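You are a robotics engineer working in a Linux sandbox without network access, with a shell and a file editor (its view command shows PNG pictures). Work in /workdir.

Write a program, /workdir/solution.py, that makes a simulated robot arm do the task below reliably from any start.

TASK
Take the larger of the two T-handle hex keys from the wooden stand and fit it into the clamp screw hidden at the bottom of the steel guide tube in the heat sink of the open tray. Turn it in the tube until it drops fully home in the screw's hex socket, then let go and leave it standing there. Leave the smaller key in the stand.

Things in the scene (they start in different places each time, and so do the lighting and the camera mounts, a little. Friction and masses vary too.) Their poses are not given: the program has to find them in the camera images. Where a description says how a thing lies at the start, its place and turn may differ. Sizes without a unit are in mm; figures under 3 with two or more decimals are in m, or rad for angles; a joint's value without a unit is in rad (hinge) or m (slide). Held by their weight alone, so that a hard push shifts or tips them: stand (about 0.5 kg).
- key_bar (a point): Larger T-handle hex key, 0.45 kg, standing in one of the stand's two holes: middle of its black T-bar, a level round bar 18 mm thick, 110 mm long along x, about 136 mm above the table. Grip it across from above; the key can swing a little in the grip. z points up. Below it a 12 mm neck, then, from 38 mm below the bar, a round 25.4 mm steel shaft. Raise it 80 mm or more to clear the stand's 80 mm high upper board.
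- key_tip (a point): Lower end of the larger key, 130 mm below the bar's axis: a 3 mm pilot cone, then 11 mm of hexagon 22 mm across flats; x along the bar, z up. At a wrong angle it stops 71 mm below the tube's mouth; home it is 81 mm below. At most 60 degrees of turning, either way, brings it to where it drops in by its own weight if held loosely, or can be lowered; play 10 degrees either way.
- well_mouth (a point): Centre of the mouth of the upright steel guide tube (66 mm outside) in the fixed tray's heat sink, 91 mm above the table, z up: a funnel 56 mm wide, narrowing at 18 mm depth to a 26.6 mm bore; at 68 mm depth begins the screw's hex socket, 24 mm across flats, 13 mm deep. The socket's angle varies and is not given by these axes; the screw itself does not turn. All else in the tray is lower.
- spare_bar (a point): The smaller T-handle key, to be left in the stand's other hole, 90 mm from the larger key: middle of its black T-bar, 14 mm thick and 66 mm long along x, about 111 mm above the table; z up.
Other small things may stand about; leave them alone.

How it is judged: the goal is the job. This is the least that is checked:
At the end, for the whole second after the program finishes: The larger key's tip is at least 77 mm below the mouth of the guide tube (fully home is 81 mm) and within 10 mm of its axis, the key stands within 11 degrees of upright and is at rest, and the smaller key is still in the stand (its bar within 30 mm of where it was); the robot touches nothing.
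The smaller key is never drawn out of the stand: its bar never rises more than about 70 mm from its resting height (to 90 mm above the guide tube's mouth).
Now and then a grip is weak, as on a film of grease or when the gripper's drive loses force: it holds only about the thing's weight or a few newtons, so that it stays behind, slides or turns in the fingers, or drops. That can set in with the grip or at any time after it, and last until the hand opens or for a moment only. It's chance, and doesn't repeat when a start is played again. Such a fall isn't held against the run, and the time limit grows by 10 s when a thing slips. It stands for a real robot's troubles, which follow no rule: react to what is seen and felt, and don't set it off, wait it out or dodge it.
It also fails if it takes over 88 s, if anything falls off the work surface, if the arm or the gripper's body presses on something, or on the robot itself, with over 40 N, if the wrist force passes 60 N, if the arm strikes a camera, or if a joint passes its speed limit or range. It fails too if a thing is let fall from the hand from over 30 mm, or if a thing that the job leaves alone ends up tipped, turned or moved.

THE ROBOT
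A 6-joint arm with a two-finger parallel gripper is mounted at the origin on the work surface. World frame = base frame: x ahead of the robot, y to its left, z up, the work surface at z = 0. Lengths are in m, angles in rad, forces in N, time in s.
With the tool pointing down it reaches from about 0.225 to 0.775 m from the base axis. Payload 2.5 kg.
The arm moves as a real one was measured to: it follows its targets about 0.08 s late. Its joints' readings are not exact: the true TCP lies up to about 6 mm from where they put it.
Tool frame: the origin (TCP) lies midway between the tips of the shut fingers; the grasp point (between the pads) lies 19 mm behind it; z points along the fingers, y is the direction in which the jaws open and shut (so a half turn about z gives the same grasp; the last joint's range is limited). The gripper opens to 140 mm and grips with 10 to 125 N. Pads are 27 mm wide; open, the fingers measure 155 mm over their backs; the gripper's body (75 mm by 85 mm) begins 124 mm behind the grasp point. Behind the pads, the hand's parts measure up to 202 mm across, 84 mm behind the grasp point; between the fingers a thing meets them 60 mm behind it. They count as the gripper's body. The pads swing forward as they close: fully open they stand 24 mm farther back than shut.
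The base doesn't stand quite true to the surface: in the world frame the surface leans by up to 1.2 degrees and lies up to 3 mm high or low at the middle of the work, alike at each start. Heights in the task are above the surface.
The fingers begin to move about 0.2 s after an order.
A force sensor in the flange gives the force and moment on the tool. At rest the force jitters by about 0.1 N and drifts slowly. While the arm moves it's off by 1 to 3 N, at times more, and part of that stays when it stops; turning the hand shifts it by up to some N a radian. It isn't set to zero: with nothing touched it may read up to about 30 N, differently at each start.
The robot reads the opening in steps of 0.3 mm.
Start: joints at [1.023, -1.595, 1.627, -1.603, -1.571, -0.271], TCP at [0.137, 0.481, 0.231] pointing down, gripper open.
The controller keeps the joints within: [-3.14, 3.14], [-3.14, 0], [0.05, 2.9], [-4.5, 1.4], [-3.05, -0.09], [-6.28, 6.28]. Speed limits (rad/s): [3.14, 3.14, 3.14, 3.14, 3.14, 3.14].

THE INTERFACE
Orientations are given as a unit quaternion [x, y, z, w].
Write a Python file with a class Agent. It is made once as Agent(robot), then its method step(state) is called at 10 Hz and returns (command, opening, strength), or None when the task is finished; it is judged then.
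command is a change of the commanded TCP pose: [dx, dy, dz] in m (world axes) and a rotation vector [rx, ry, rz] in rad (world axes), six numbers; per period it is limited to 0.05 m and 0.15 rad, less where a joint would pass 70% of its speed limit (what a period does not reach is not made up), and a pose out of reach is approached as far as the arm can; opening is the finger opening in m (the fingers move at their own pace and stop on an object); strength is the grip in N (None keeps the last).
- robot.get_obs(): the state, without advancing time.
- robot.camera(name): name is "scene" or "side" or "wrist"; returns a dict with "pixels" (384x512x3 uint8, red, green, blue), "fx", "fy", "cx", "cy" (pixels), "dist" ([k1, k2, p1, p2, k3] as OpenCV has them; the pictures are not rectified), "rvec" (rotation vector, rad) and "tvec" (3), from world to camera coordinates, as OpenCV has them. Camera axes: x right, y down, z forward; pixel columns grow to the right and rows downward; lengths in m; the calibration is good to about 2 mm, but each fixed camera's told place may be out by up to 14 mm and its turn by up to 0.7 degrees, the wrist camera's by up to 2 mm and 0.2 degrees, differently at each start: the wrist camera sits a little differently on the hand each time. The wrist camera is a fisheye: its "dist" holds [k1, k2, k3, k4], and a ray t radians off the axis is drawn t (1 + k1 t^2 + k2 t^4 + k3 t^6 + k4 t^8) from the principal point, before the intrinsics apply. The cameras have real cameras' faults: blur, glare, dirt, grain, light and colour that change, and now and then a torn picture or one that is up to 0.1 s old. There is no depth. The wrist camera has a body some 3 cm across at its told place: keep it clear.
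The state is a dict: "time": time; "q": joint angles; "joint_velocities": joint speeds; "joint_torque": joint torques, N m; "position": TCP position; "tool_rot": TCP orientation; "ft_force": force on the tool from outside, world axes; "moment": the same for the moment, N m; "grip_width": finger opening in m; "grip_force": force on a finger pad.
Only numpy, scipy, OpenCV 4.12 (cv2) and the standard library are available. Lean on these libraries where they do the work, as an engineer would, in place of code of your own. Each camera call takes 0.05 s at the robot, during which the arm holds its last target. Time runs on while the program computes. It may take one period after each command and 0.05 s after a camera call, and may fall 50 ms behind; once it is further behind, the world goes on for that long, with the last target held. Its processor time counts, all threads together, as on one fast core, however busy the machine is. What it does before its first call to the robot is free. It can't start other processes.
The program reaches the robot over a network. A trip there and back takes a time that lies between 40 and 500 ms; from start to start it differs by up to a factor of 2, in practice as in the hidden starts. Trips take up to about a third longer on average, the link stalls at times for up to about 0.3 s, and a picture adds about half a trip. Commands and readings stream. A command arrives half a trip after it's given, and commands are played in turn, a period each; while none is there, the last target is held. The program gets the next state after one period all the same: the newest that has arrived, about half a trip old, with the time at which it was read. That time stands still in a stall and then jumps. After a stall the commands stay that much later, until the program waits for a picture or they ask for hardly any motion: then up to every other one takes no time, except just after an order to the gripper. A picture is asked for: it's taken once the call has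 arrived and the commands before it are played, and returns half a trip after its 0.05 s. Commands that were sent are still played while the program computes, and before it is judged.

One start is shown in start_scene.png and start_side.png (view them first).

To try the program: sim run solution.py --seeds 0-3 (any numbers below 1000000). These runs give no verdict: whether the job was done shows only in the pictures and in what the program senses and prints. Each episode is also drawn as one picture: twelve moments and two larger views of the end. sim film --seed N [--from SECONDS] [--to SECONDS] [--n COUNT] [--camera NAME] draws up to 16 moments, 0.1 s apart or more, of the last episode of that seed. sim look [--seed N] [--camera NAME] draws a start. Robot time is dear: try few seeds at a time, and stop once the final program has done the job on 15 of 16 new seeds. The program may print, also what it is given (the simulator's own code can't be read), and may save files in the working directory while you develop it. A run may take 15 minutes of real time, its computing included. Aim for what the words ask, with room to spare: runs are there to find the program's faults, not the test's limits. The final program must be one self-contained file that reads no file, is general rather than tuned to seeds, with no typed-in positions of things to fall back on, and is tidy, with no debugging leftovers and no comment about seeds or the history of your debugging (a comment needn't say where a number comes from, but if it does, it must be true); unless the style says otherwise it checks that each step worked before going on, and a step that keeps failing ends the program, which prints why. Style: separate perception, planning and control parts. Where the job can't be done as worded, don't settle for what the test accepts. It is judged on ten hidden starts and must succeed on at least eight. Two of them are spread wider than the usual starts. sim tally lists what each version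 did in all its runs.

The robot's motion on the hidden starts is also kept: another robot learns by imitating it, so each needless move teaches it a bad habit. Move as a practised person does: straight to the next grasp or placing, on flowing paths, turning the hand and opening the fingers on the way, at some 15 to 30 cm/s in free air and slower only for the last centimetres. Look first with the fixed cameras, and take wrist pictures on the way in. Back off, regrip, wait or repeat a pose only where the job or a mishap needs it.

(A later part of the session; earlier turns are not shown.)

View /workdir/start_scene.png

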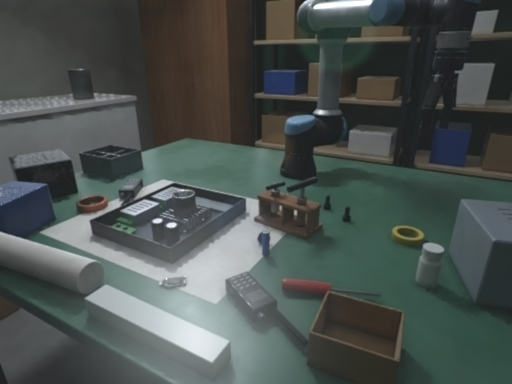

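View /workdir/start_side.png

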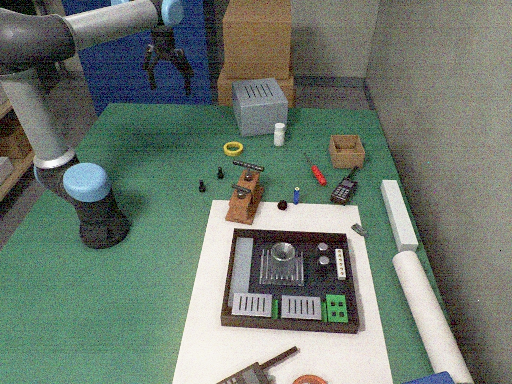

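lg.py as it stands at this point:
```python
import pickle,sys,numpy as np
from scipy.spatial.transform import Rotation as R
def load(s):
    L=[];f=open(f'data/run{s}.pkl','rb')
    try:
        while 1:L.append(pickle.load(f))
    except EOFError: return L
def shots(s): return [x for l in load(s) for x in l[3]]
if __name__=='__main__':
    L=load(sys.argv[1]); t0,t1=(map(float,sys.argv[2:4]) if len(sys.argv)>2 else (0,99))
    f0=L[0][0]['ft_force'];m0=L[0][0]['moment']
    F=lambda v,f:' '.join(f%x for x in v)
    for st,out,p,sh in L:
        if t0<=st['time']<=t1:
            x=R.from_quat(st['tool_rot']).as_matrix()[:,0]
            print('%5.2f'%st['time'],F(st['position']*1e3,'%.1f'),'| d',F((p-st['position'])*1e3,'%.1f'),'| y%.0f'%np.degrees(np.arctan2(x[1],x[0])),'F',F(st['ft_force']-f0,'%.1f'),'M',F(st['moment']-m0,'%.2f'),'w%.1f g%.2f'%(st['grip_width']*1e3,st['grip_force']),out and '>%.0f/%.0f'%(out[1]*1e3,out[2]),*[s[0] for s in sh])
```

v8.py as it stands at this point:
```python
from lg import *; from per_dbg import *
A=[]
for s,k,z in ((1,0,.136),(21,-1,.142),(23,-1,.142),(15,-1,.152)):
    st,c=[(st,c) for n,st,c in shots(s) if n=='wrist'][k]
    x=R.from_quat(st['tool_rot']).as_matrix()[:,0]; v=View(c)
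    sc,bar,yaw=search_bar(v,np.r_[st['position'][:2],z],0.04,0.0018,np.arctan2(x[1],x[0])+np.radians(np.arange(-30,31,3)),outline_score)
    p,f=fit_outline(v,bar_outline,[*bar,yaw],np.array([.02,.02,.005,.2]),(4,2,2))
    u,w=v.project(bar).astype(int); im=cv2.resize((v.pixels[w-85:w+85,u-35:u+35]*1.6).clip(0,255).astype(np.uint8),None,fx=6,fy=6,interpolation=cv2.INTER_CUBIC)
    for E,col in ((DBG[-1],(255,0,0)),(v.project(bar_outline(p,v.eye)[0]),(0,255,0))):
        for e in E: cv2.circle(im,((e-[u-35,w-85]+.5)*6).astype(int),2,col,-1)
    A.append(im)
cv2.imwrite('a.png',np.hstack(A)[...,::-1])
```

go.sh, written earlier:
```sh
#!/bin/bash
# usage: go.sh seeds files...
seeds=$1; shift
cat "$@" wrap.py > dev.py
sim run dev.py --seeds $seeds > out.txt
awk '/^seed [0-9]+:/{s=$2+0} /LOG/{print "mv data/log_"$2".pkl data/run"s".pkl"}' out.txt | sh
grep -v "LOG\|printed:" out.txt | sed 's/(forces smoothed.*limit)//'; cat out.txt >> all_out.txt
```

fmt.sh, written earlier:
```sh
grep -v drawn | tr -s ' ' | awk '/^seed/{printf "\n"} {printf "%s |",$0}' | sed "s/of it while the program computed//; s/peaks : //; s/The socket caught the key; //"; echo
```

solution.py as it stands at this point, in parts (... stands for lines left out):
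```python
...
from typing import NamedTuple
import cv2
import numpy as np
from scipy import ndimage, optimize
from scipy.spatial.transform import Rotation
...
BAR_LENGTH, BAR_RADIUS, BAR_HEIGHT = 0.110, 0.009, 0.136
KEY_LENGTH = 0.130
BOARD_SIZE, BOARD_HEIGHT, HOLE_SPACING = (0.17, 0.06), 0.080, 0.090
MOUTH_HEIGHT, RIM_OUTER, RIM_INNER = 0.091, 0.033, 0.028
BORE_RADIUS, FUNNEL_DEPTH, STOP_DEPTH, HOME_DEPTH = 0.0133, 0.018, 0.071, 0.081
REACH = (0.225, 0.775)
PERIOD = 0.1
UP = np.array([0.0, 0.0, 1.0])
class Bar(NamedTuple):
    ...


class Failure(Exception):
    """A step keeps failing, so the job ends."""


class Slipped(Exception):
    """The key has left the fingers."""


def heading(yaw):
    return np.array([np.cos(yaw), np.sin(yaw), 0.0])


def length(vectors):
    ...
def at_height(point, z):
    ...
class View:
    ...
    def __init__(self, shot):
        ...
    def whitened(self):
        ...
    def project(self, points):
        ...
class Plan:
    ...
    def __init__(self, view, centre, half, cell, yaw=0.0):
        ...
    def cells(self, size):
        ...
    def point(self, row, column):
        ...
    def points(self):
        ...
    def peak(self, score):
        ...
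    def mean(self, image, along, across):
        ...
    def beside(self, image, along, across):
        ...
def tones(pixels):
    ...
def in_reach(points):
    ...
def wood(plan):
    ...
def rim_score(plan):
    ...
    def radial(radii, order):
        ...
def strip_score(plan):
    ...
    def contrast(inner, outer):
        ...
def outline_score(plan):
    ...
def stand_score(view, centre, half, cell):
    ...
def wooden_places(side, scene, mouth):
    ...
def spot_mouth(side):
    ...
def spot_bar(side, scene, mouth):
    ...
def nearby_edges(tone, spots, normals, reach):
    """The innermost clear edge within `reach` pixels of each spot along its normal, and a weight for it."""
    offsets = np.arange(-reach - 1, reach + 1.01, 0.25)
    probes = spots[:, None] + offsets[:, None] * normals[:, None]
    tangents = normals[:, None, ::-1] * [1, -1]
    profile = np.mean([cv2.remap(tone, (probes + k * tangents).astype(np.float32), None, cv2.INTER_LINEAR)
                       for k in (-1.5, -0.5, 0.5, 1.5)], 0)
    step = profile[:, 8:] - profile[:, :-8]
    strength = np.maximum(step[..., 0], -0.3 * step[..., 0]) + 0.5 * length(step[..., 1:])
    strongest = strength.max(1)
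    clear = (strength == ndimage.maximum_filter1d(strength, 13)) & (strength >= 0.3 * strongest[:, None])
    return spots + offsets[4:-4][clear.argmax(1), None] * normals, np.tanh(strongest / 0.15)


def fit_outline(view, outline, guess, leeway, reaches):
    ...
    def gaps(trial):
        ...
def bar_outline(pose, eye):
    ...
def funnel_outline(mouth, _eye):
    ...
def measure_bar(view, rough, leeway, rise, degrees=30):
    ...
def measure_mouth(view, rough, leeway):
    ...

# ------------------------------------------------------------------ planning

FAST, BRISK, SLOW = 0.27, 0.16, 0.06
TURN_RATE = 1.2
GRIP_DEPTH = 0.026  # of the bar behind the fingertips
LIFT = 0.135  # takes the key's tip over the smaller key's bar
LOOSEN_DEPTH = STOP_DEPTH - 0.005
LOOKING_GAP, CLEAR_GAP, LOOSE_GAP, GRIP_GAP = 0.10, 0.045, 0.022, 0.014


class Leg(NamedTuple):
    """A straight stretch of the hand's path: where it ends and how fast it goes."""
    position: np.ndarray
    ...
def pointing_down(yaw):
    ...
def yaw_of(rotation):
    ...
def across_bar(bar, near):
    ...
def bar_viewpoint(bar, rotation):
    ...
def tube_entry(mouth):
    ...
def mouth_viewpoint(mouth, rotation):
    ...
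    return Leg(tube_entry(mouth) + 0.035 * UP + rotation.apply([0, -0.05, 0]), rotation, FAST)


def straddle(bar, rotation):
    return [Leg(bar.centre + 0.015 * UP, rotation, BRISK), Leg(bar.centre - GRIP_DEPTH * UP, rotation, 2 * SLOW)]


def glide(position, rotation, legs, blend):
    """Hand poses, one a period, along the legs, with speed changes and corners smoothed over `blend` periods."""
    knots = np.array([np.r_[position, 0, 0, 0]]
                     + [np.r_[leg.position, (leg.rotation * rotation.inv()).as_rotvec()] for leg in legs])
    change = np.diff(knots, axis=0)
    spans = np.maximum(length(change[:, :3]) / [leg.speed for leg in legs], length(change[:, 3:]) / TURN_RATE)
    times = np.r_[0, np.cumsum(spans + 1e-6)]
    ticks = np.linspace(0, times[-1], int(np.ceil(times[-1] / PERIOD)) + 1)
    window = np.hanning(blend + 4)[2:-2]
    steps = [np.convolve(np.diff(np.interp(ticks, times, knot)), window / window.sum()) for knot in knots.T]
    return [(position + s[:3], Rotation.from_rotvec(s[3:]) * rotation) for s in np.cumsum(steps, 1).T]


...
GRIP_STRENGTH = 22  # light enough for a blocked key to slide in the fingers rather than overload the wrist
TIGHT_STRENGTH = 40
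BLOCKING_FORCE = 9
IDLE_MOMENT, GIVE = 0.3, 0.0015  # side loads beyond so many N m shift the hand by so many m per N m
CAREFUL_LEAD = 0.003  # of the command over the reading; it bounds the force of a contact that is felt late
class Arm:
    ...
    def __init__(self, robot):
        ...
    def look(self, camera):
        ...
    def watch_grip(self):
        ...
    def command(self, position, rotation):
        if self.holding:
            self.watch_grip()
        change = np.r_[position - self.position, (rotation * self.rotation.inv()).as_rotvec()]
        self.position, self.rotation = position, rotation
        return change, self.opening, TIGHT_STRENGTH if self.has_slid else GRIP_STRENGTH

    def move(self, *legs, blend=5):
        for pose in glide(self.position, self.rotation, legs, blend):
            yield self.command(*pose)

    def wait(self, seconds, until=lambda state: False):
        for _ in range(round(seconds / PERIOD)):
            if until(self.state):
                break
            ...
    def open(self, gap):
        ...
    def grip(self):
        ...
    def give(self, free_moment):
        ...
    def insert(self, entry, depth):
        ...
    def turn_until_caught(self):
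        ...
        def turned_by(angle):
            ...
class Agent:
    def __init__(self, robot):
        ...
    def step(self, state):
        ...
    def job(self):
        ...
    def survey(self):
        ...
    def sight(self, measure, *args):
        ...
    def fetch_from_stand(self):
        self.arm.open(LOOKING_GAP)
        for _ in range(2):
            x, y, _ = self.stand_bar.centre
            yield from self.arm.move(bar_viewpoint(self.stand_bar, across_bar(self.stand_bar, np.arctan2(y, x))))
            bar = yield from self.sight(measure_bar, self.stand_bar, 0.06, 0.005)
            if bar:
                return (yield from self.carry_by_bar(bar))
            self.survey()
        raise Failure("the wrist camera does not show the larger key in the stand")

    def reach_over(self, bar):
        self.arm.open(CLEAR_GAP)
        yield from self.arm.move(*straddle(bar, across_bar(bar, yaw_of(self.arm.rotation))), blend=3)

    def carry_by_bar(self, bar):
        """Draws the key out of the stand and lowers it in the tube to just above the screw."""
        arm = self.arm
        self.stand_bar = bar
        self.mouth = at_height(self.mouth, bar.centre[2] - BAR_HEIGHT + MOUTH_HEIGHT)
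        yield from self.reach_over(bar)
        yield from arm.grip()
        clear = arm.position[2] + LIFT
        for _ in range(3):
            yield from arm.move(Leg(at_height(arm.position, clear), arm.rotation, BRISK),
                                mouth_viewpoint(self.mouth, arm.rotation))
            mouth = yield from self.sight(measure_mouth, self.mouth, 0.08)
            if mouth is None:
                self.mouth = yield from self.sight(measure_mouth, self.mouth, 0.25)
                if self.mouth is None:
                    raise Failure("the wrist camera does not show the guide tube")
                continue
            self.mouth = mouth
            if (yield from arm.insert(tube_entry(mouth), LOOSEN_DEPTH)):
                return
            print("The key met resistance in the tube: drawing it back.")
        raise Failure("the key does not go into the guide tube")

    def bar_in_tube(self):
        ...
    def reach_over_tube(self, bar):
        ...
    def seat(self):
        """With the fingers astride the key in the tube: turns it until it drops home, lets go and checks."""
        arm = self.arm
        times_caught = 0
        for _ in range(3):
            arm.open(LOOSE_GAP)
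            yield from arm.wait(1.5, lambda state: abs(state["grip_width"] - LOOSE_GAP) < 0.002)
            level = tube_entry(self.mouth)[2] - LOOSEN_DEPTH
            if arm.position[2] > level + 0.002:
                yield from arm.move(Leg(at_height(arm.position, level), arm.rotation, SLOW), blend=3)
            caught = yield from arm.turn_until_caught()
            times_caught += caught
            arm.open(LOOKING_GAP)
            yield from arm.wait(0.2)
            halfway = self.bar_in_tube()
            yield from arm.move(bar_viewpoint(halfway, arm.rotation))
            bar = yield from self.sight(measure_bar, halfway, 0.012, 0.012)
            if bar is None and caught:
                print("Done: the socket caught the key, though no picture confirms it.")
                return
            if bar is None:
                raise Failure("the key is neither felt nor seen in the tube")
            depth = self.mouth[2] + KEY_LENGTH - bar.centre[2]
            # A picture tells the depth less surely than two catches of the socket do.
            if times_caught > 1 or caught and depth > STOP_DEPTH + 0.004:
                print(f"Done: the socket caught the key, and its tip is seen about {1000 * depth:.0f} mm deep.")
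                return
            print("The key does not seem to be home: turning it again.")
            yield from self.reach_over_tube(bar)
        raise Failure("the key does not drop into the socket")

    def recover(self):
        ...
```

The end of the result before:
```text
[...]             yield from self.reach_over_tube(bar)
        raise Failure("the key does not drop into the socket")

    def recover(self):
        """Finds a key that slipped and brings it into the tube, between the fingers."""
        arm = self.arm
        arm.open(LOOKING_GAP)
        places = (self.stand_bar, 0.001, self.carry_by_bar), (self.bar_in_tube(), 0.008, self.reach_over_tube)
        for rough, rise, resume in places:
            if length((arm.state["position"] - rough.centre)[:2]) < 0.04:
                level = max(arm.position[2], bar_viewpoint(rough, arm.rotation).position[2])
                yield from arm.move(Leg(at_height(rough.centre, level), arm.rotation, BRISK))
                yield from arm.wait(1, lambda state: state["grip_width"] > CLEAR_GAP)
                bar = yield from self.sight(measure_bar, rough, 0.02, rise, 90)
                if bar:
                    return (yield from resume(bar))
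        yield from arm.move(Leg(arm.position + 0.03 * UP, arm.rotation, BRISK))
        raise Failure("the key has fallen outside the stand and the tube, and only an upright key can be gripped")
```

```bash
cd /workdir; python3 lg.py 24 6 8.2 | cut -d'|' -f1,3
python3 - <<'E'
s=open('solution.py').read()
def rep(a,b):
    global s
    assert s.count(a)==1,a
    s=s.replace(a,b)
rep('''    def move(self, *legs, blend=5):
        for pose in glide(self.position, self.rotation, legs, blend):
''','''    def move(self, *legs, blend=5, unless=lambda: False):
        for pose in glide(self.position, self.rotation, legs, blend):
            if unless():
                break
''')
rep('''        clear = arm.position[2] + LIFT
        for _ in range(3):
            yield from arm.move(Leg(at_height(arm.position, clear), arm.rotation, BRISK),
                                mouth_viewpoint(self.mouth, arm.rotation))
''','''        grasp = arm.position

        def slid_over_stand():
            return arm.has_slid and length((arm.position - grasp)[:2]) < 0.004

        for _ in range(3):
            yield from arm.move(Leg(at_height(arm.position, grasp[2] + LIFT), arm.rotation, BRISK),
                                mouth_viewpoint(self.mouth, arm.rotation), unless=slid_over_stand)
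            if slid_over_stand():
                yield from arm.move(Leg(grasp + SET_BACK * UP, arm.rotation, 2 * SLOW), blend=3)
                arm.open(LOOKING_GAP)
                yield from arm.wait(0.3)
                raise Slipped
''')
rep("LOOSEN_DEPTH = ","SET_BACK = 0.022  # above the grasp: where a key that has slid down the pads is let go in the stand\nLOOSEN_DEPTH = ")
open('solution.py','w').write(s)
E
cat > i_slid.py <<'E'

_w=Arm.watch_grip; _n=[0]
def _ww(s):
    _w(s)
    if not _n[0] and s.position[2]>0.195: _n[0]=1; s.has_slid=True
Arm.watch_grip=_ww
E
./go.sh 49 solution.py i_slid.py | sh fmt.sh; python3 lg.py 49 5.5 9 | cut -d'|' -f1,3 | awk 'NR%2'
```

```text
 6.08 591.3 236.9 111.2 | y-21 F 1.0 1.3 0.8 M 0.33 0.14 0.14 w17.0 g23.00 >14/22
 6.19 591.3 237.0 111.2 | y-21 F 1.0 1.2 1.0 M 0.33 0.11 0.14 w17.0 g22.99 >14/22
 6.29 591.3 237.0 111.2 | y-21 F 1.1 1.0 0.9 M 0.33 0.11 0.14 w17.0 g22.99 >14/22
 6.38 591.3 236.9 111.2 | y-21 F 1.0 0.9 0.9 M 0.32 0.11 0.14 w17.0 g22.99 >14/22
 6.49 591.2 236.9 111.3 | y-21 F 1.0 1.1 -2.0 M 0.29 0.10 0.14 w17.0 g22.73 >14/22
 6.59 591.0 236.9 113.1 | y-21 F 1.5 1.2 -3.5 M 0.29 0.09 0.13 w17.0 g21.89 >14/40
 6.68 591.0 236.9 117.9 | y-21 F 1.2 2.0 -3.9 M 0.29 0.08 0.12 w16.7 g21.37 >14/40
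 6.79 591.0 236.9 128.1 | y-21 F 0.6 1.0 -4.9 M 0.26 0.07 0.14 w16.4 g21.38 >14/40
 6.89 591.2 236.9 141.5 | y-21 F 3.3 0.4 6.0 M 0.14 0.08 0.14 w15.0 g12.67 >14/40
 6.99 591.3 237.0 157.1 | y-21 F 2.0 2.1 -0.5 M 0.32 0.07 0.13 w13.9 g0.00 >100/22
 7.09 591.3 237.0 173.0 | y-21 F 1.7 2.3 0.1 M 0.31 0.07 0.13 w13.9 g0.00 >100/22
 7.18 591.4 237.0 187.5 | y-21 F 2.8 0.6 -0.2 M 0.32 0.08 0.13 w13.9 g0.00 >100/22
 7.29 591.4 236.7 204.5 | y-21 F 1.9 1.9 -1.5 M 0.34 0.05 0.13 w13.9 g0.00 >100/22
 7.38 591.3 235.7 217.4 | y-21 F 1.5 0.2 2.3 M 0.27 0.07 0.13 w13.9 g0.00 >100/22
 7.47 591.2 235.6 221.0 | y-21 F 1.0 1.1 -0.5 M 0.30 0.08 0.14 w13.9 g0.00 >100/22
 7.58 591.1 235.9 220.8 | y-21 F 1.1 0.8 -0.6 M 0.31 0.08 0.15 w25.9 g0.00 >100/22
 7.69 591.2 236.3 220.7 | y-21 F 1.4 1.0 -0.5 M 0.31 0.08 0.15 w53.1 g0.00 >100/22
 7.78 591.2 236.6 220.7 | y-21 F 1.1 1.3 -0.6 M 0.31 0.08 0.14 w73.9 g0.00 >100/22
 7.87 591.3 236.8 220.7 | y-21 F 1.0 1.2 -0.1 M 0.32 0.08 0.14 w96.7 g0.00 >45/22 wrist

seed 49: ran (28.48 s, 0.39 s ) | {'wrist_N': 4.94, 'joint_speed': 0.34} | The key slipped from the fingers at 7.5 s. | The key does not seem to be home: turning it again. | Done: the socket caught the key, and its tip is seen about 73 mm deep. |1 run |
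 5.53 488.6 355.9 105.1 | y17 F 0.6 1.2 1.1 M 0.08 -0.06 -0.49 w17.0 g22.51 >14/22
 5.72 488.6 355.9 105.1 | y17 F 0.6 1.3 -3.3 M 0.14 -0.14 -0.48 w17.0 g22.17 >14/22
 5.93 488.2 355.7 112.9 | y17 F 0.2 2.3 -6.1 M 0.11 -0.11 -0.47 w17.0 g22.08 >14/22
 6.12 488.3 355.8 135.2 | y17 F -0.2 0.4 -4.9 M 0.08 -0.12 -0.45 w17.0 g22.08 >14/40
 6.33 488.5 355.8 168.0 | y17 F 0.9 -0.5 -4.2 M 0.08 -0.08 -0.45 w17.0 g22.10 >14/40
 6.54 488.6 355.5 200.9 | y17 F 0.5 1.6 -5.5 M 0.12 -0.09 -0.47 w16.4 g39.24 >14/40
 6.73 489.0 354.2 211.0 | y17 F 0.8 0.6 -2.8 M 0.07 -0.05 -0.48 w16.4 g39.30 >14/40
 6.92 488.7 354.5 193.6 | y17 F -0.0 0.6 -3.7 M 0.09 -0.07 -0.45 w16.4 g39.28 >14/40
 7.13 488.6 354.9 170.6 | y17 F 1.3 0.1 -3.8 M 0.11 -0.07 -0.46 w16.4 g39.26 >14/40
 7.33 488.5 355.4 148.6 | y17 F 0.5 1.0 -4.3 M 0.10 -0.08 -0.46 w16.4 g39.24 >100/22
 7.53 488.2 355.7 130.4 | y17 F 0.6 1.4 -4.5 M 0.11 -0.07 -0.46 w16.4 g39.22 >100/22
 7.74 488.3 355.8 126.5 | y17 F 0.2 0.9 -3.7 M 0.10 -0.09 -0.46 w16.4 g39.22 >100/22
 7.92 488.5 355.8 127.1 | y17 F 0.3 1.0 -0.4 M 0.09 -0.09 -0.46 w55.3 g0.00 >100/22
 8.13 488.5 355.8 134.8 | y17 F 1.0 0.7 -1.2 M 0.04 -0.11 -0.48 w99.8 g0.00 >100/22
 8.32 488.6 355.9 155.3 | y17 F 0.4 0.6 -0.3 M 0.07 -0.10 -0.45 w100.1 g0.00 >100/22
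 8.54 488.8 356.0 178.7 | y17 F 0.3 1.2 1.2 M 0.10 -0.09 -0.46 w100.1 g0.00 >45/22 wrist
```

```bash
cd /workdir; cat > v8.py <<'E'
from lg import *; import solution as S; from solution import *
A=[];E=[];ne=S.nearby_edges
def spy(*a): r=ne(*a); E.append(r[0]); return r
S.nearby_edges=spy; Z=[]
for s in [1,2,3,*range(13,50)]:
    W=[(st,c) for n,st,c in shots(s) if n=='wrist']; o=[]
    for (st,c),z,lee in ((W[0],.136,.06),(W[-1],.147,.02)):
        if z>.14 and s in (26,29,30,31): o.append(np.nan); continue
        v=View(c); E.clear(); b=measure_bar(v,Bar(np.r_[st['position'][:2],z],yaw_of(R.from_quat(st['tool_rot']))),lee,0.012); o.append(b.centre[2]*1e3 if b else np.nan)
        if b and abs(b.centre[2]-(.1385 if z<.14 else .143))>.004:
            u,w=v.project(b.centre).astype(int); im=cv2.resize((v.pixels[w-80:w+80,u-25:u+25]*1.6).clip(0,255).astype(np.uint8),None,fx=6,fy=6,interpolation=cv2.INTER_CUBIC)
            for P,col in ((E[0],(255,0,0)),(E[-1],(0,255,0))):
                for e in P: cv2.circle(im,((e-[u-25,w-80]+.5)*6).astype(int),2,col,-1)
            A.append(im); print(s,o)
    Z.append(o)
Z=np.array(Z); np.set_printoptions(precision=1,suppress=True); print(np.sort(Z[:,0]),np.sort(Z[:,1]),np.sort(Z[:,1]-Z[:,0]),sep='\n')
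if A: cv2.imwrite('a.png',np.hstack(A)[...,::-1])
E
python3 v8.py
```

View /workdir/a.png

```text
1 [np.float64(134.79664030574997), np.float64(136.42350985211488)]
14 [np.float64(130.71636451476797)]
14 [np.float64(130.71636451476797), np.float64(158.9999999999999)]
28 [np.float64(137.25765642178888), np.float64(138.9840488963422)]
47 [np.float64(138.48005410183487), np.float64(137.99391452930368)]
49 [np.float64(130.19071053157526)]
[130.2 130.7 134.8 135.5 135.8 136.1 136.4 136.5 136.8 137.  137.3 137.7
 138.  138.3 138.3 138.3 138.3 138.4 138.4 138.4 138.5 138.6 138.7 138.7
 138.8 139.1 139.1 139.2 139.3 139.3 139.4 139.5 139.7 140.4 140.6 140.7
 141.3 141.6 141.7 141.8]
[136.4 138.  139.  139.4 139.8 141.8 141.9 142.1 142.2 142.3 142.3 142.5
 142.5 142.6 142.8 142.9 143.  143.  143.1 143.1 143.2 143.2 143.2 143.5
 144.  144.3 144.4 144.7 145.  145.  145.3 145.3 145.9 146.2 159.    nan
   nan   nan   nan   nan]
[-0.5  0.1  0.7  1.6  1.6  1.7  1.7  2.2  2.4  3.   3.   3.7  3.7  3.8
  4.   4.   4.4  4.5  4.6  4.7  4.8  4.8  5.   5.6  5.8  6.   6.2  6.4
  6.8  7.1  7.1  7.8  8.6 11.7 28.3  nan  nan  nan  nan  nan]
```

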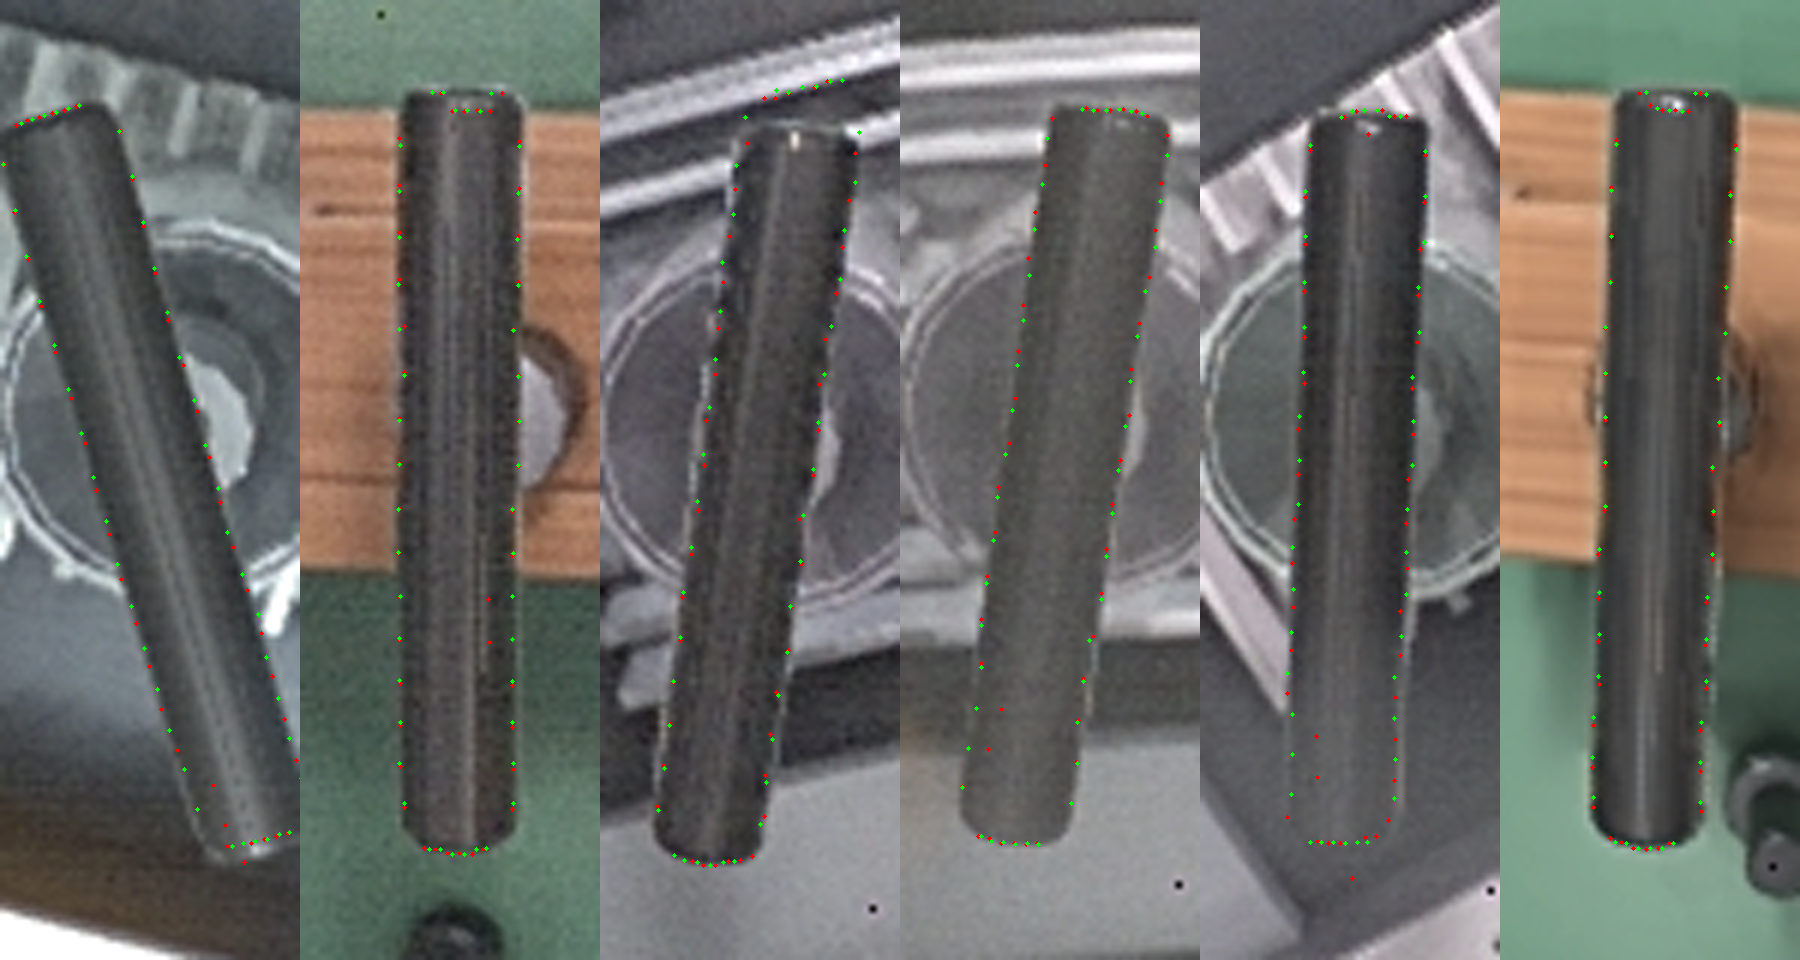

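```bash
cd /workdir; python3 - <<'E'
s=open('solution.py').read()
def rep(a,b):
    global s
    assert s.count(a)==1,a
    s=s.replace(a,b)
rep('''    profile = np.mean([cv2.remap(tone, (probes + k * tangents).astype(np.float32), None, cv2.INTER_LINEAR)
                       for k in (-1.5, -0.5, 0.5, 1.5)], 0)
''','''    profile = np.median([cv2.remap(tone, (probes + k * tangents).astype(np.float32), None, cv2.INTER_LINEAR)
                         for k in np.linspace(-4.5, 4.5, 7)], 0)  # the median along the edge ignores glints
''')
rep("self.sight(measure_bar, self.stand_bar, 0.06, 0.005)","self.sight(measure_bar, self.stand_bar, 0.06, 0.004)")
rep('''                yield from arm.move(Leg(grasp + SET_BACK * UP, arm.rotation, 2 * SLOW), blend=3)
''','''                yield from arm.wait(0.6)  # the readings lag: the key may be gone already
                yield from arm.move(*set_back(grasp, arm.rotation), blend=3)
''')
rep("SET_BACK = 0.022  # above the grasp: where a key that has slid down the pads is let go in the stand\n","")
rep('''def glide(''','''def set_back(grasp, rotation):
    """Back into the stand, but only as far as a key that has slid down to the fingertips can go."""
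    return [Leg(grasp + (GRIP_DEPTH + 0.01) * UP, rotation, BRISK), Leg(grasp + GRIP_DEPTH * UP, rotation, SLOW / 3)]


def glide(''')
open('solution.py','w').write(s)
E
python3 v8.py; python3 - <<'E'
from lg import *; import solution as S; from solution import *
fo=S.fit_outline;F=[]
def spy(*a): r=fo(*a); F.append(round(r[1],2)); return r
S.fit_outline=spy
for s in [*range(13,26),*range(32,50)]:
    st,c=[(st,c) for n,st,c in shots(s) if n=='wrist' and st['grip_width']<.02][-1]
    m=measure_mouth(View(c),at_height(st['position']+R.from_quat(st['tool_rot']).apply([0,.05,0]),.093),.08)
    if m is None: print('none',s)
print(sorted(F))
E
./go.sh 49 solution.py i_slid.py | sh fmt.sh; awk 'length>120' solution.py
```

```text
1 [np.float64(133.11058236441627)]
1 [np.float64(133.11058236441627), np.float64(135.63910244907282)]
14 [np.float64(128.84656744279252)]
14 [np.float64(128.84656744279252), np.float64(158.99999999999997)]
21 [np.float64(139.34981278353092), np.float64(157.22697654548335)]
34 [np.float64(138.94600567952116), np.float64(148.1659337233664)]
35 [np.float64(137.7144726880503), np.float64(138.260764155676)]
40 [np.float64(135.49357144829548), np.float64(137.9625583223994)]
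41 [np.float64(144.13390141882607)]
47 [np.float64(139.65712482103265), np.float64(137.4258373504859)]
49 [np.float64(132.18650999711656)]
[128.8 132.2 133.1 135.5 135.6 136.1 136.7 136.8 136.8 137.  137.2 137.6
 137.7 137.8 137.8 137.9 137.9 138.1 138.2 138.2 138.3 138.4 138.5 138.8
 138.8 138.9 139.3 139.3 139.3 139.4 139.7 140.1 140.1 140.4 141.  141.2
 141.7 141.8 142.  144.1]
[135.6 137.4 138.  138.3 139.9 142.  142.  142.2 142.3 142.4 142.4 142.4
 142.4 142.6 143.  143.  143.1 143.2 143.5 143.7 143.7 143.8 144.3 144.3
 144.6 144.6 144.8 144.8 145.  145.3 145.3 145.5 148.2 157.2 159.    nan
   nan   nan   nan   nan]
[-2.2  0.2  0.4  0.5  1.8  2.2  2.5  2.5  2.5  2.7  2.8  3.1  3.1  3.3
  4.2  4.4  5.1  5.1  5.1  5.2  5.4  5.5  5.7  5.9  5.9  6.1  6.3  6.5
  6.7  7.3  7.4  9.2  9.8 17.9 30.2  nan  nan  nan  nan  nan]
[0.72, 0.75, 0.79, 0.81, 0.82, 0.82, 0.82, 0.83, 0.83, 0.83, 0.85, 0.86, 0.86, 0.86, 0.88, 0.9, 0.92, 0.93, 0.93, 0.94, 0.94, 0.94, 0.94, 0.94, 0.96, 0.96, 0.96, 0.97, 0.99, 0.99, 1.0]

seed 49: ran (29.13 s, 0.39 s ) | {'wrist_N': 5.09, 'joint_speed': 0.34} | The key slipped from the fingers at 8.3 s. | The key does not seem to be home: turning it again. | Done: the socket caught the key, and its tip is seen about 74 mm deep. |1 run |
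```

```bash
cd /workdir; python3 - <<'E'
s=open('solution.py').read()
a=s.index("    profile = np.median"); b=s.index("    step = profile")
s=s[:a]+'''    profile = np.mean([cv2.remap(tone, (probes + k * tangents).astype(np.float32), None, cv2.INTER_LINEAR)
                       for k in (-1.5, -0.5, 0.5, 1.5)], 0)
'''+s[b:]
open('solution.py','w').write(s)
from lg import *
np.set_printoptions(precision=1,suppress=True,linewidth=200)
D={k:[(st,c) for n,st,c in shots(k) if n=='wrist'] for k in [1,2,3,*range(13,50)]}
for rev,thr,reach in [(.3,.3,6),(0,.3,6),(0,.3,9),(0,.45,9),(.1,.35,9),(0,.2,9)]:
    G={}; exec(s.replace("np.maximum(step[..., 0], -0.3 * step[..., 0]) + 0.5",f"np.maximum(step[..., 0], -{rev} * step[..., 0]) + 0.5").replace(">= 0.3 * strongest",f">= {thr} * strongest").replace("(6, 2, 2)",f"({reach}, 2, 2)"),G); Z=[]
    for k,W in D.items():
        o=[]
        for (st,c),z,lee in ((W[0],.136,.06),(W[-1],.147,.012)):
            b=None if z>.14 and k in (26,29,30,31) else G['measure_bar'](G['View'](c),G['Bar'](np.r_[st['position'][:2],z],G['yaw_of'](R.from_quat(st['tool_rot']))),lee,0.012); o.append(b.centre[2]*1e3 if b else np.nan)
        Z.append(o)
    Z=np.array(Z); f=lambda x:(lambda y:(len(y),y[[0,1,2,3,-4,-3,-2,-1]]))(np.sort(x[~np.isnan(x)]))
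    print(rev,thr,reach,*f(Z[:,0]),*f(Z[:,1]),*f(Z[:,1]-Z[:,0]))
E
```

```text
0.3 0.3 6 40 [130.2 130.7 134.8 135.5 141.3 141.6 141.7 141.8] 35 [136.4 138.  139.  139.4 145.3 145.9 146.2 159. ] 35 [-0.5  0.1  0.7  1.6  7.8  8.6 12.5 28.3]
0 0.3 6 40 [130.2 130.7 134.1 135.5 141.  141.6 141.7 142.3] 36 [136.3 138.9 139.4 139.5 150.9 159.  159.  159. ] 36 [-0.5  0.8  1.6  1.7 14.3 20.1 20.5 28.3]
0 0.3 9 40 [130.2 130.7 134.  135.5 141.8 144.1 146.4 147.2] 29 [136.3 138.8 139.2 139.4 158.6 159.  159.  159. ] 29 [-3.5 -1.5 -0.5  0.6 19.3 19.6 22.6 28. ]
0 0.45 9 40 [130.2 134.1 135.5 136.  141.8 143.8 146.9 147.9] 28 [136.3 138.9 139.4 139.6 158.2 159.  159.  159. ] 28 [-0.8 -0.5  0.9  1.5 19.2 19.6 20.4 21.6]
0.1 0.35 9 40 [130.2 130.7 134.1 135.5 141.7 141.8 144.  145.4] 30 [136.4 138.9 139.4 139.6 157.8 159.  159.  159. ] 30 [-1.3 -0.4  0.7  1.3 19.6 21.2 23.2 28.3]
0 0.2 9 40 [128.2 130.2 130.8 134.5 143.2 144.1 147.2 148. ] 29 [135.  136.3 139.  139.1 145.4 151.3 157.  157.6] 29 [-4.7 -1.6 -0.8 -0.4 12.4 12.7 18.6 21. ]
```

```bash
cd /workdir; sed -i 's/self.stand_bar, 0.06, 0.004)/self.stand_bar, 0.06, 0.003)/; s/depth > STOP_DEPTH + 0.004/depth > STOP_DEPTH + 0.003/; s/carry_by_bar/carry_to_tube/g; s/"""The key has left the fingers."""/"""The key has slipped and must be found and gripped anew."""/' solution.py; awk 'length>120' solution.py; sim run solution.py --seeds 500-515 > final.txt; sed 's/(forces smoothed.*limit)//' final.txt | grep -v printed | sh fmt.sh; grep drawn final.txt
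```

```text

seed 500: ran (17.51 s, 0.32 s ) | {'wrist_N': 5.84, 'joint_speed': 0.34} | Done: the socket caught the key, and its tip is seen about 80 mm deep. |
seed 501: ran (21.18 s, 0.37 s ) | {'wrist_N': 5.63, 'joint_speed': 0.34} | The key does not seem to be home: turning it again. | Done: the socket caught the key, and its tip is seen about 64 mm deep. |
seed 502: ran (15.28 s, 0.33 s ) | {'wrist_N': 7.68, 'joint_speed': 0.33} | Done: the socket caught the key, and its tip is seen about 81 mm deep. |
seed 503: ran (16.22 s, 0.33 s ) | {'wrist_N': 6.27, 'joint_speed': 0.33} | Done: the socket caught the key, and its tip is seen about 81 mm deep. |
seed 504: ran (16.31 s, 0.28 s ) | {'wrist_N': 5.77, 'joint_speed': 0.33} | Done: the socket caught the key, and its tip is seen about 77 mm deep. |
seed 505: ran (15.42 s, 0.32 s ) | {'wrist_N': 4.56, 'joint_speed': 0.33} | Done: the socket caught the key, and its tip is seen about 80 mm deep. |
seed 506: ran (16.62 s, 0.32 s ) | {'wrist_N': 4.79, 'joint_speed': 0.33} | Done: the socket caught the key, and its tip is seen about 79 mm deep. |
seed 507: ran (16.33 s, 0.32 s ) | {'wrist_N': 6.25, 'joint_speed': 0.34} | Done: the socket caught the key, and its tip is seen about 79 mm deep. |
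seed 508: ran (15.51 s, 0.3 s ) | {'wrist_N': 5.71, 'joint_speed': 0.33} | Done: the socket caught the key, and its tip is seen about 81 mm deep. |
seed 509: ran (15.65 s, 0.29 s ) | {'wrist_N': 6.06, 'joint_speed': 0.34} | Done: the socket caught the key, and its tip is seen about 81 mm deep. |
seed 510: ran (17.37 s, 0.3 s ) | {'wrist_N': 5.86, 'joint_speed': 0.34} | Done: the socket caught the key, and its tip is seen about 83 mm deep. |
seed 511: ran (16.21 s, 0.31 s ) | {'wrist_N': 6.12, 'joint_speed': 0.33} | Done: the socket caught the key, and its tip is seen about 79 mm deep. |
seed 512: ran (15.47 s, 0.3 s ) | {'wrist_N': 4.91, 'joint_speed': 0.33} | Done: the socket caught the key, and its tip is seen about 80 mm deep. |
seed 513: ran (16.69 s, 0.32 s ) | {'wrist_N': 6.38, 'joint_speed': 0.33} | Done: the socket caught the key, and its tip is seen about 81 mm deep. |
seed 514: ran (16.3 s, 0.32 s ) | {'wrist_N': 4.87, 'joint_speed': 0.37} | Done: the socket caught the key, and its tip is seen about 81 mm deep. |
seed 515: ran (17.69 s, 0.32 s ) | {'wrist_N': 5.39, 'joint_speed': 0.34} | Done: the socket caught the key, and its tip is seen about 79 mm deep. |16 run |
seed 500 drawn, picture: /workdir/pics/film_144_500.png
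seed 501 drawn, picture: /workdir/pics/film_144_501.png
seed 502 drawn, picture: /workdir/pics/film_144_502.png
seed 503 drawn, picture: /workdir/pics/film_144_503.png
seed 504 drawn, picture: /workdir/pics/film_144_504.png
seed 505 drawn, picture: /workdir/pics/film_144_505.png
seed 506 drawn, picture: /workdir/pics/film_144_506.png
seed 507 drawn, picture: /workdir/pics/film_144_507.png
seed 508 drawn, picture: /workdir/pics/film_144_508.png
seed 509 drawn, picture: /workdir/pics/film_144_509.png
seed 510 drawn, picture: /workdir/pics/film_144_510.png
seed 511 drawn, picture: /workdir/pics/film_144_511.png
seed 512 drawn, picture: /workdir/pics/film_144_512.png
seed 513 drawn, picture: /workdir/pics/film_144_513.png
seed 514 drawn, picture: /workdir/pics/film_144_514.png
seed 515 drawn, picture: /workdir/pics/film_144_515.png
```

```bash
cd /workdir; sim film --seed 501 --from 21 --to 21.2 --n 1 --camera scene; sim film --seed 502 --from 15.1 --to 15.3 --n 1 --camera scene; python3 - <<'E'
import cv2,numpy as np,glob
A=[cv2.resize(cv2.imread(f'pics/film_144_{s}.png')[810:1060,800:1030],None,fx=1.9,fy=1.9,interpolation=cv2.INTER_CUBIC) for s in range(500,516)]
cv2.imwrite('a.png',np.vstack([np.hstack(A[i:i+4]) for i in range(0,16,4)]))
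B=[]
for s in (501,502):
    im=cv2.imread(glob.glob(f'pics/part_*_{s}.png')[0]); print(im.shape); B.append(im)
cv2.imwrite('b.png',np.vstack(B))
E
```

View /workdir/a.png

View /workdir/b.png

```text
picture: /workdir/pics/part_1_501.png
picture: /workdir/pics/part_2_502.png
(450, 1200, 3)
(450, 1200, 3)
```

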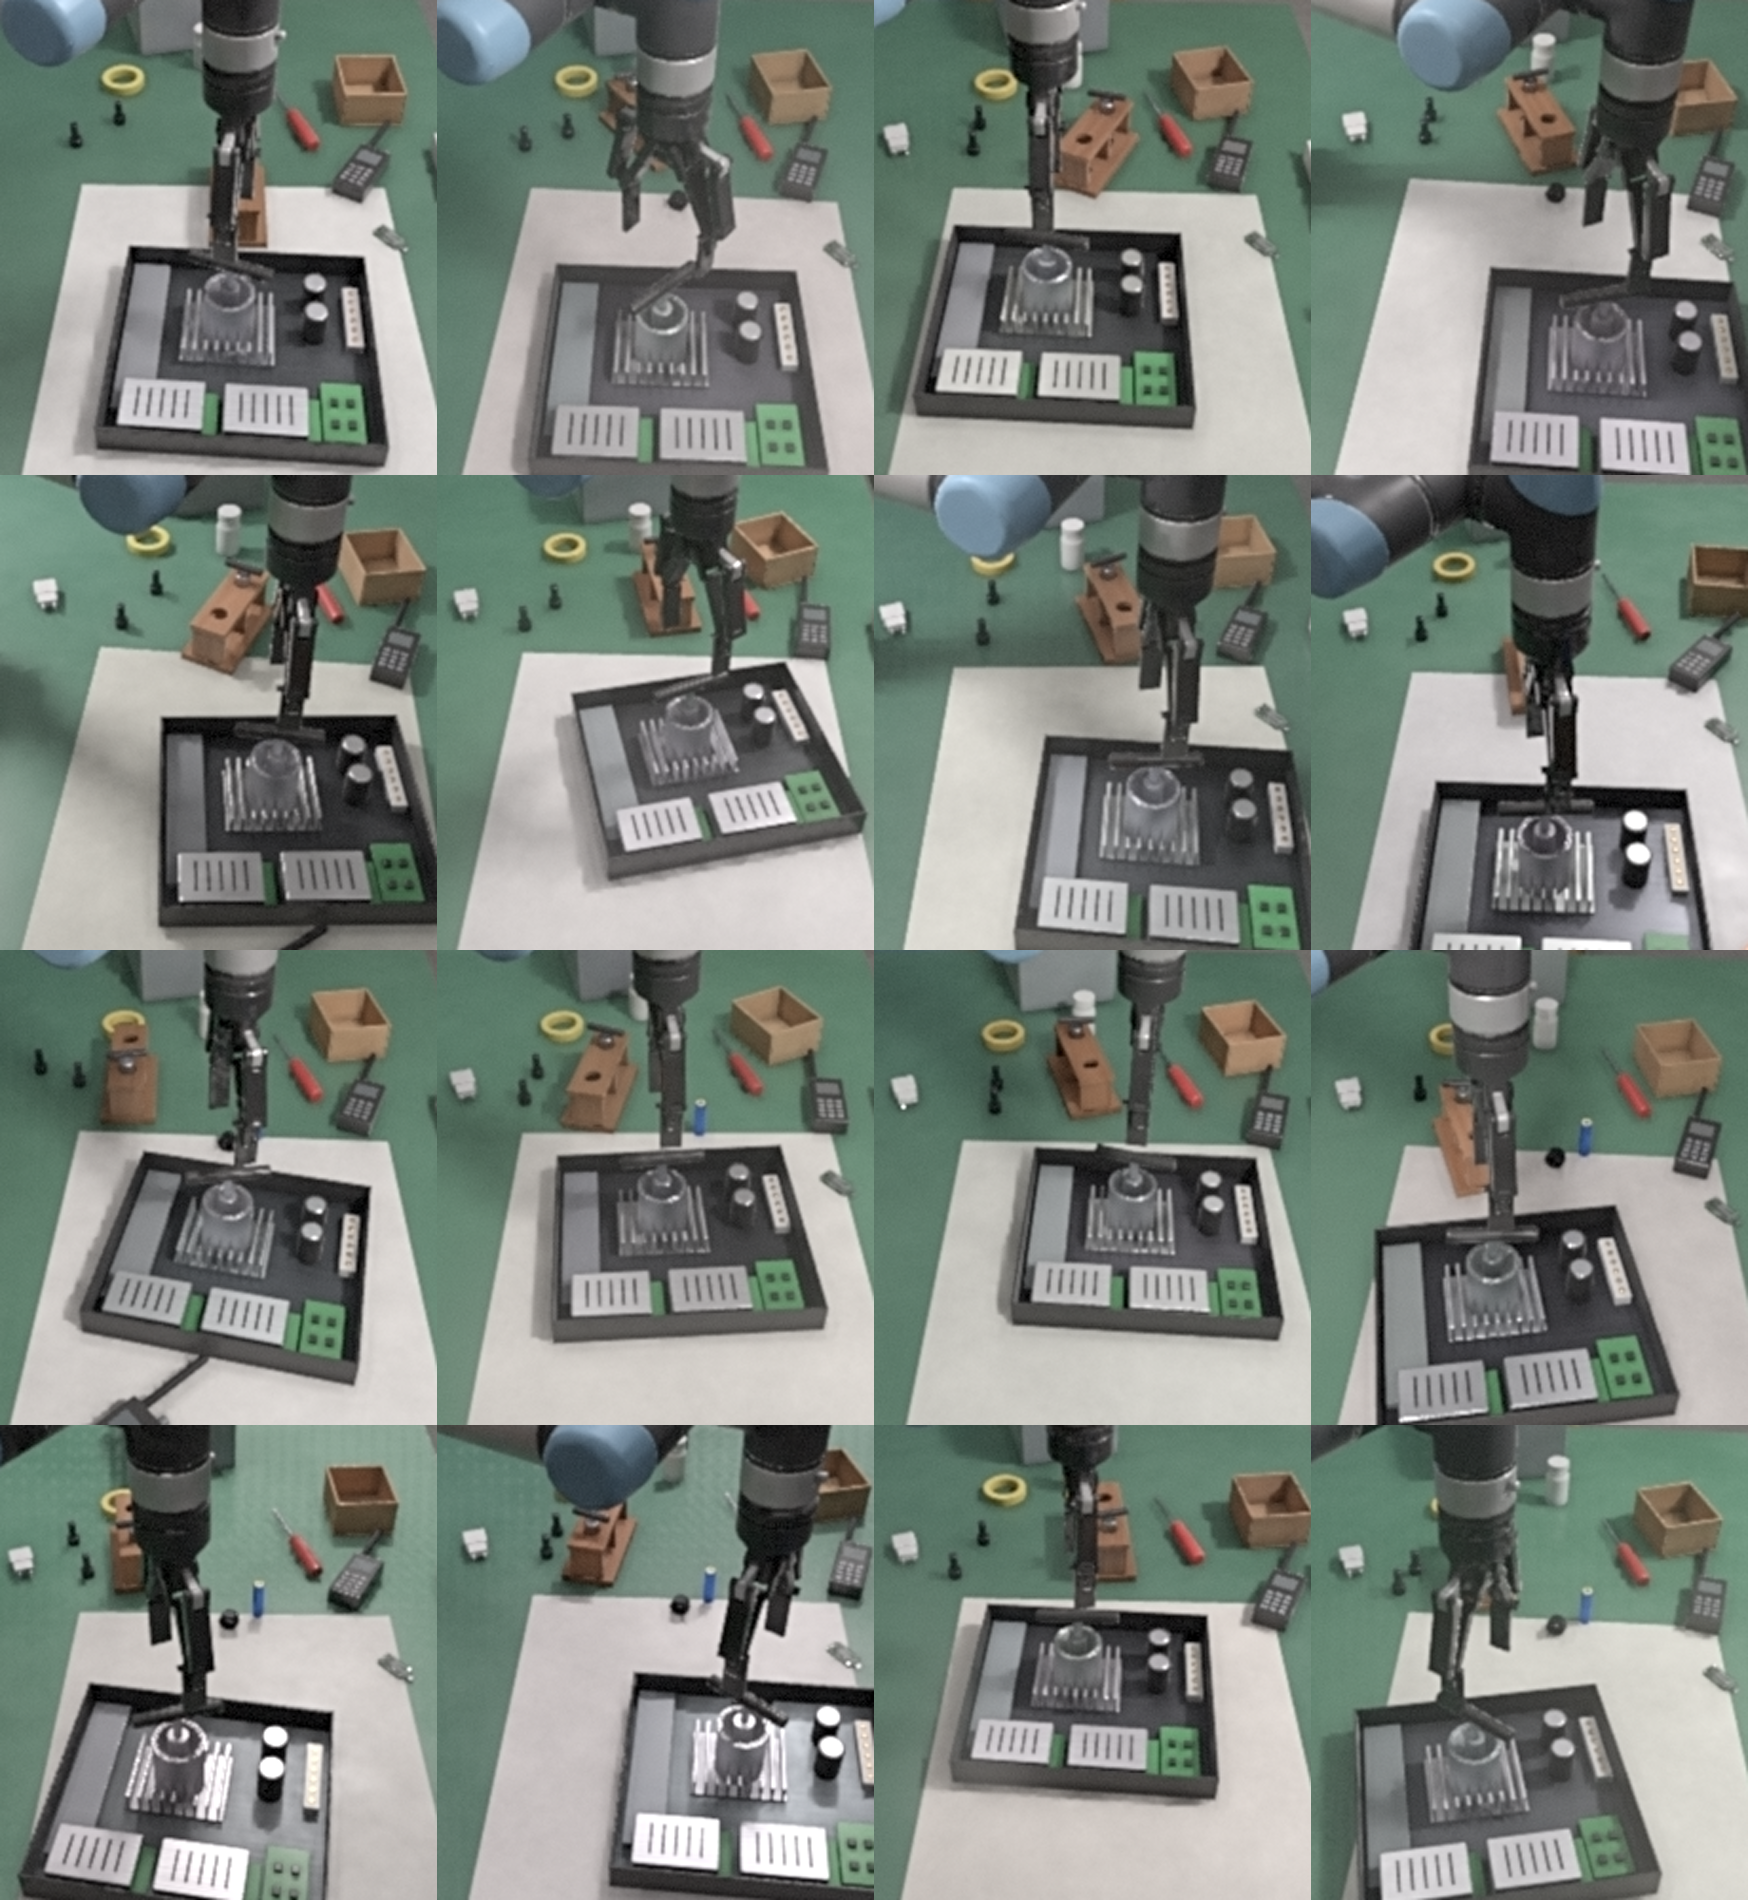

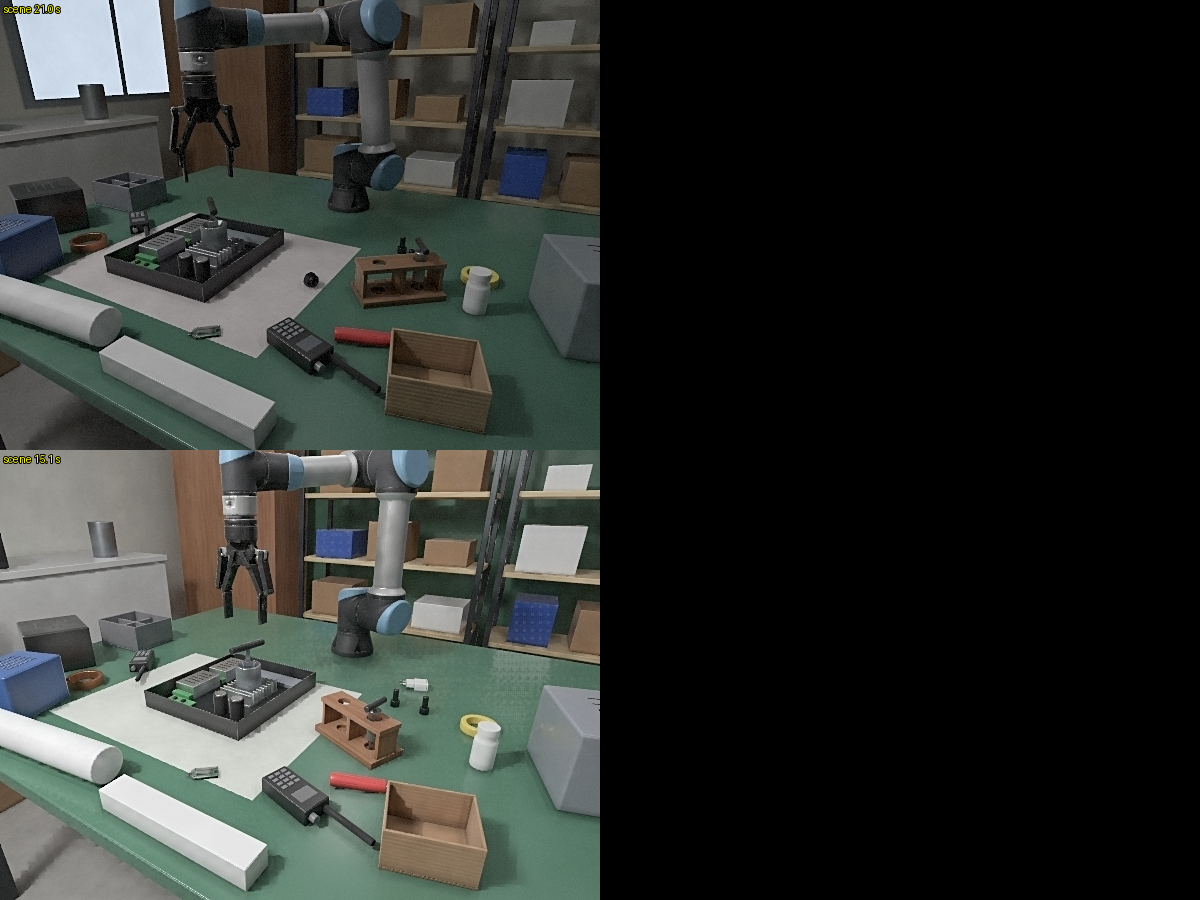

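```bash
cd /workdir; grep -n -i "DEV\|seed\|pickle\|debug" solution.py; wc -l solution.py; sim tally | tail -40
```

```text
648 solution.py
versions 1-11: 110 runs
version 12, dev.py: 2 runs, on seeds 27-28; peak wrist force 1 N, highest fall 0 mm, largest shift of a thing to be left alone 0 mm
version 13, dev.py: 1 runs, on seeds 44; peak wrist force 10 N, highest fall 0 mm, largest shift of a thing to be left alone 0 mm
version 14, dev.py: 2 runs, on seeds 44-45; peak wrist force 21 N, highest fall 0 mm, largest shift of a thing to be left alone 0 mm
version 15, dev.py: 3 runs, on seeds 46-48; peak wrist force 14 N, highest fall 4 mm, largest shift of a thing to be left alone 0 mm
version 16, dev.py: 2 runs, on seeds 24-25; peak wrist force 10 N, highest fall 3 mm, largest shift of a thing to be left alone 0 mm
version 17, dev.py: 2 runs, on seeds 27-28; peak wrist force 7 N, highest fall 52 mm, largest shift of a thing to be left alone 0 mm
version 18, dev.py: 1 runs, on seeds 24; peak wrist force 8 N, highest fall 0 mm, largest shift of a thing to be left alone 0 mm
version 19, dev.py: 1 runs, on seeds 28; peak wrist force 9 N, highest fall 58 mm, largest shift of a thing to be left alone 0 mm
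version 20, dev.py: 2 runs, on seeds 24-25; peak wrist force 7 N, highest fall 4 mm, largest shift of a thing to be left alone 0 mm
version 21, dev.py: 1 runs, on seeds 49; peak wrist force 5 N, highest fall 8 mm, largest shift of a thing to be left alone 0 mm
version 22, dev.py: 1 runs, on seeds 49; peak wrist force 5 N, highest fall 12 mm, largest shift of a thing to be left alone 0 mm
version 23, solution.py as it stands: 16 runs, on seeds 500-515; peak wrist force 8 N, highest fall 8 mm, largest shift of a thing to be left alone 0 mm
```

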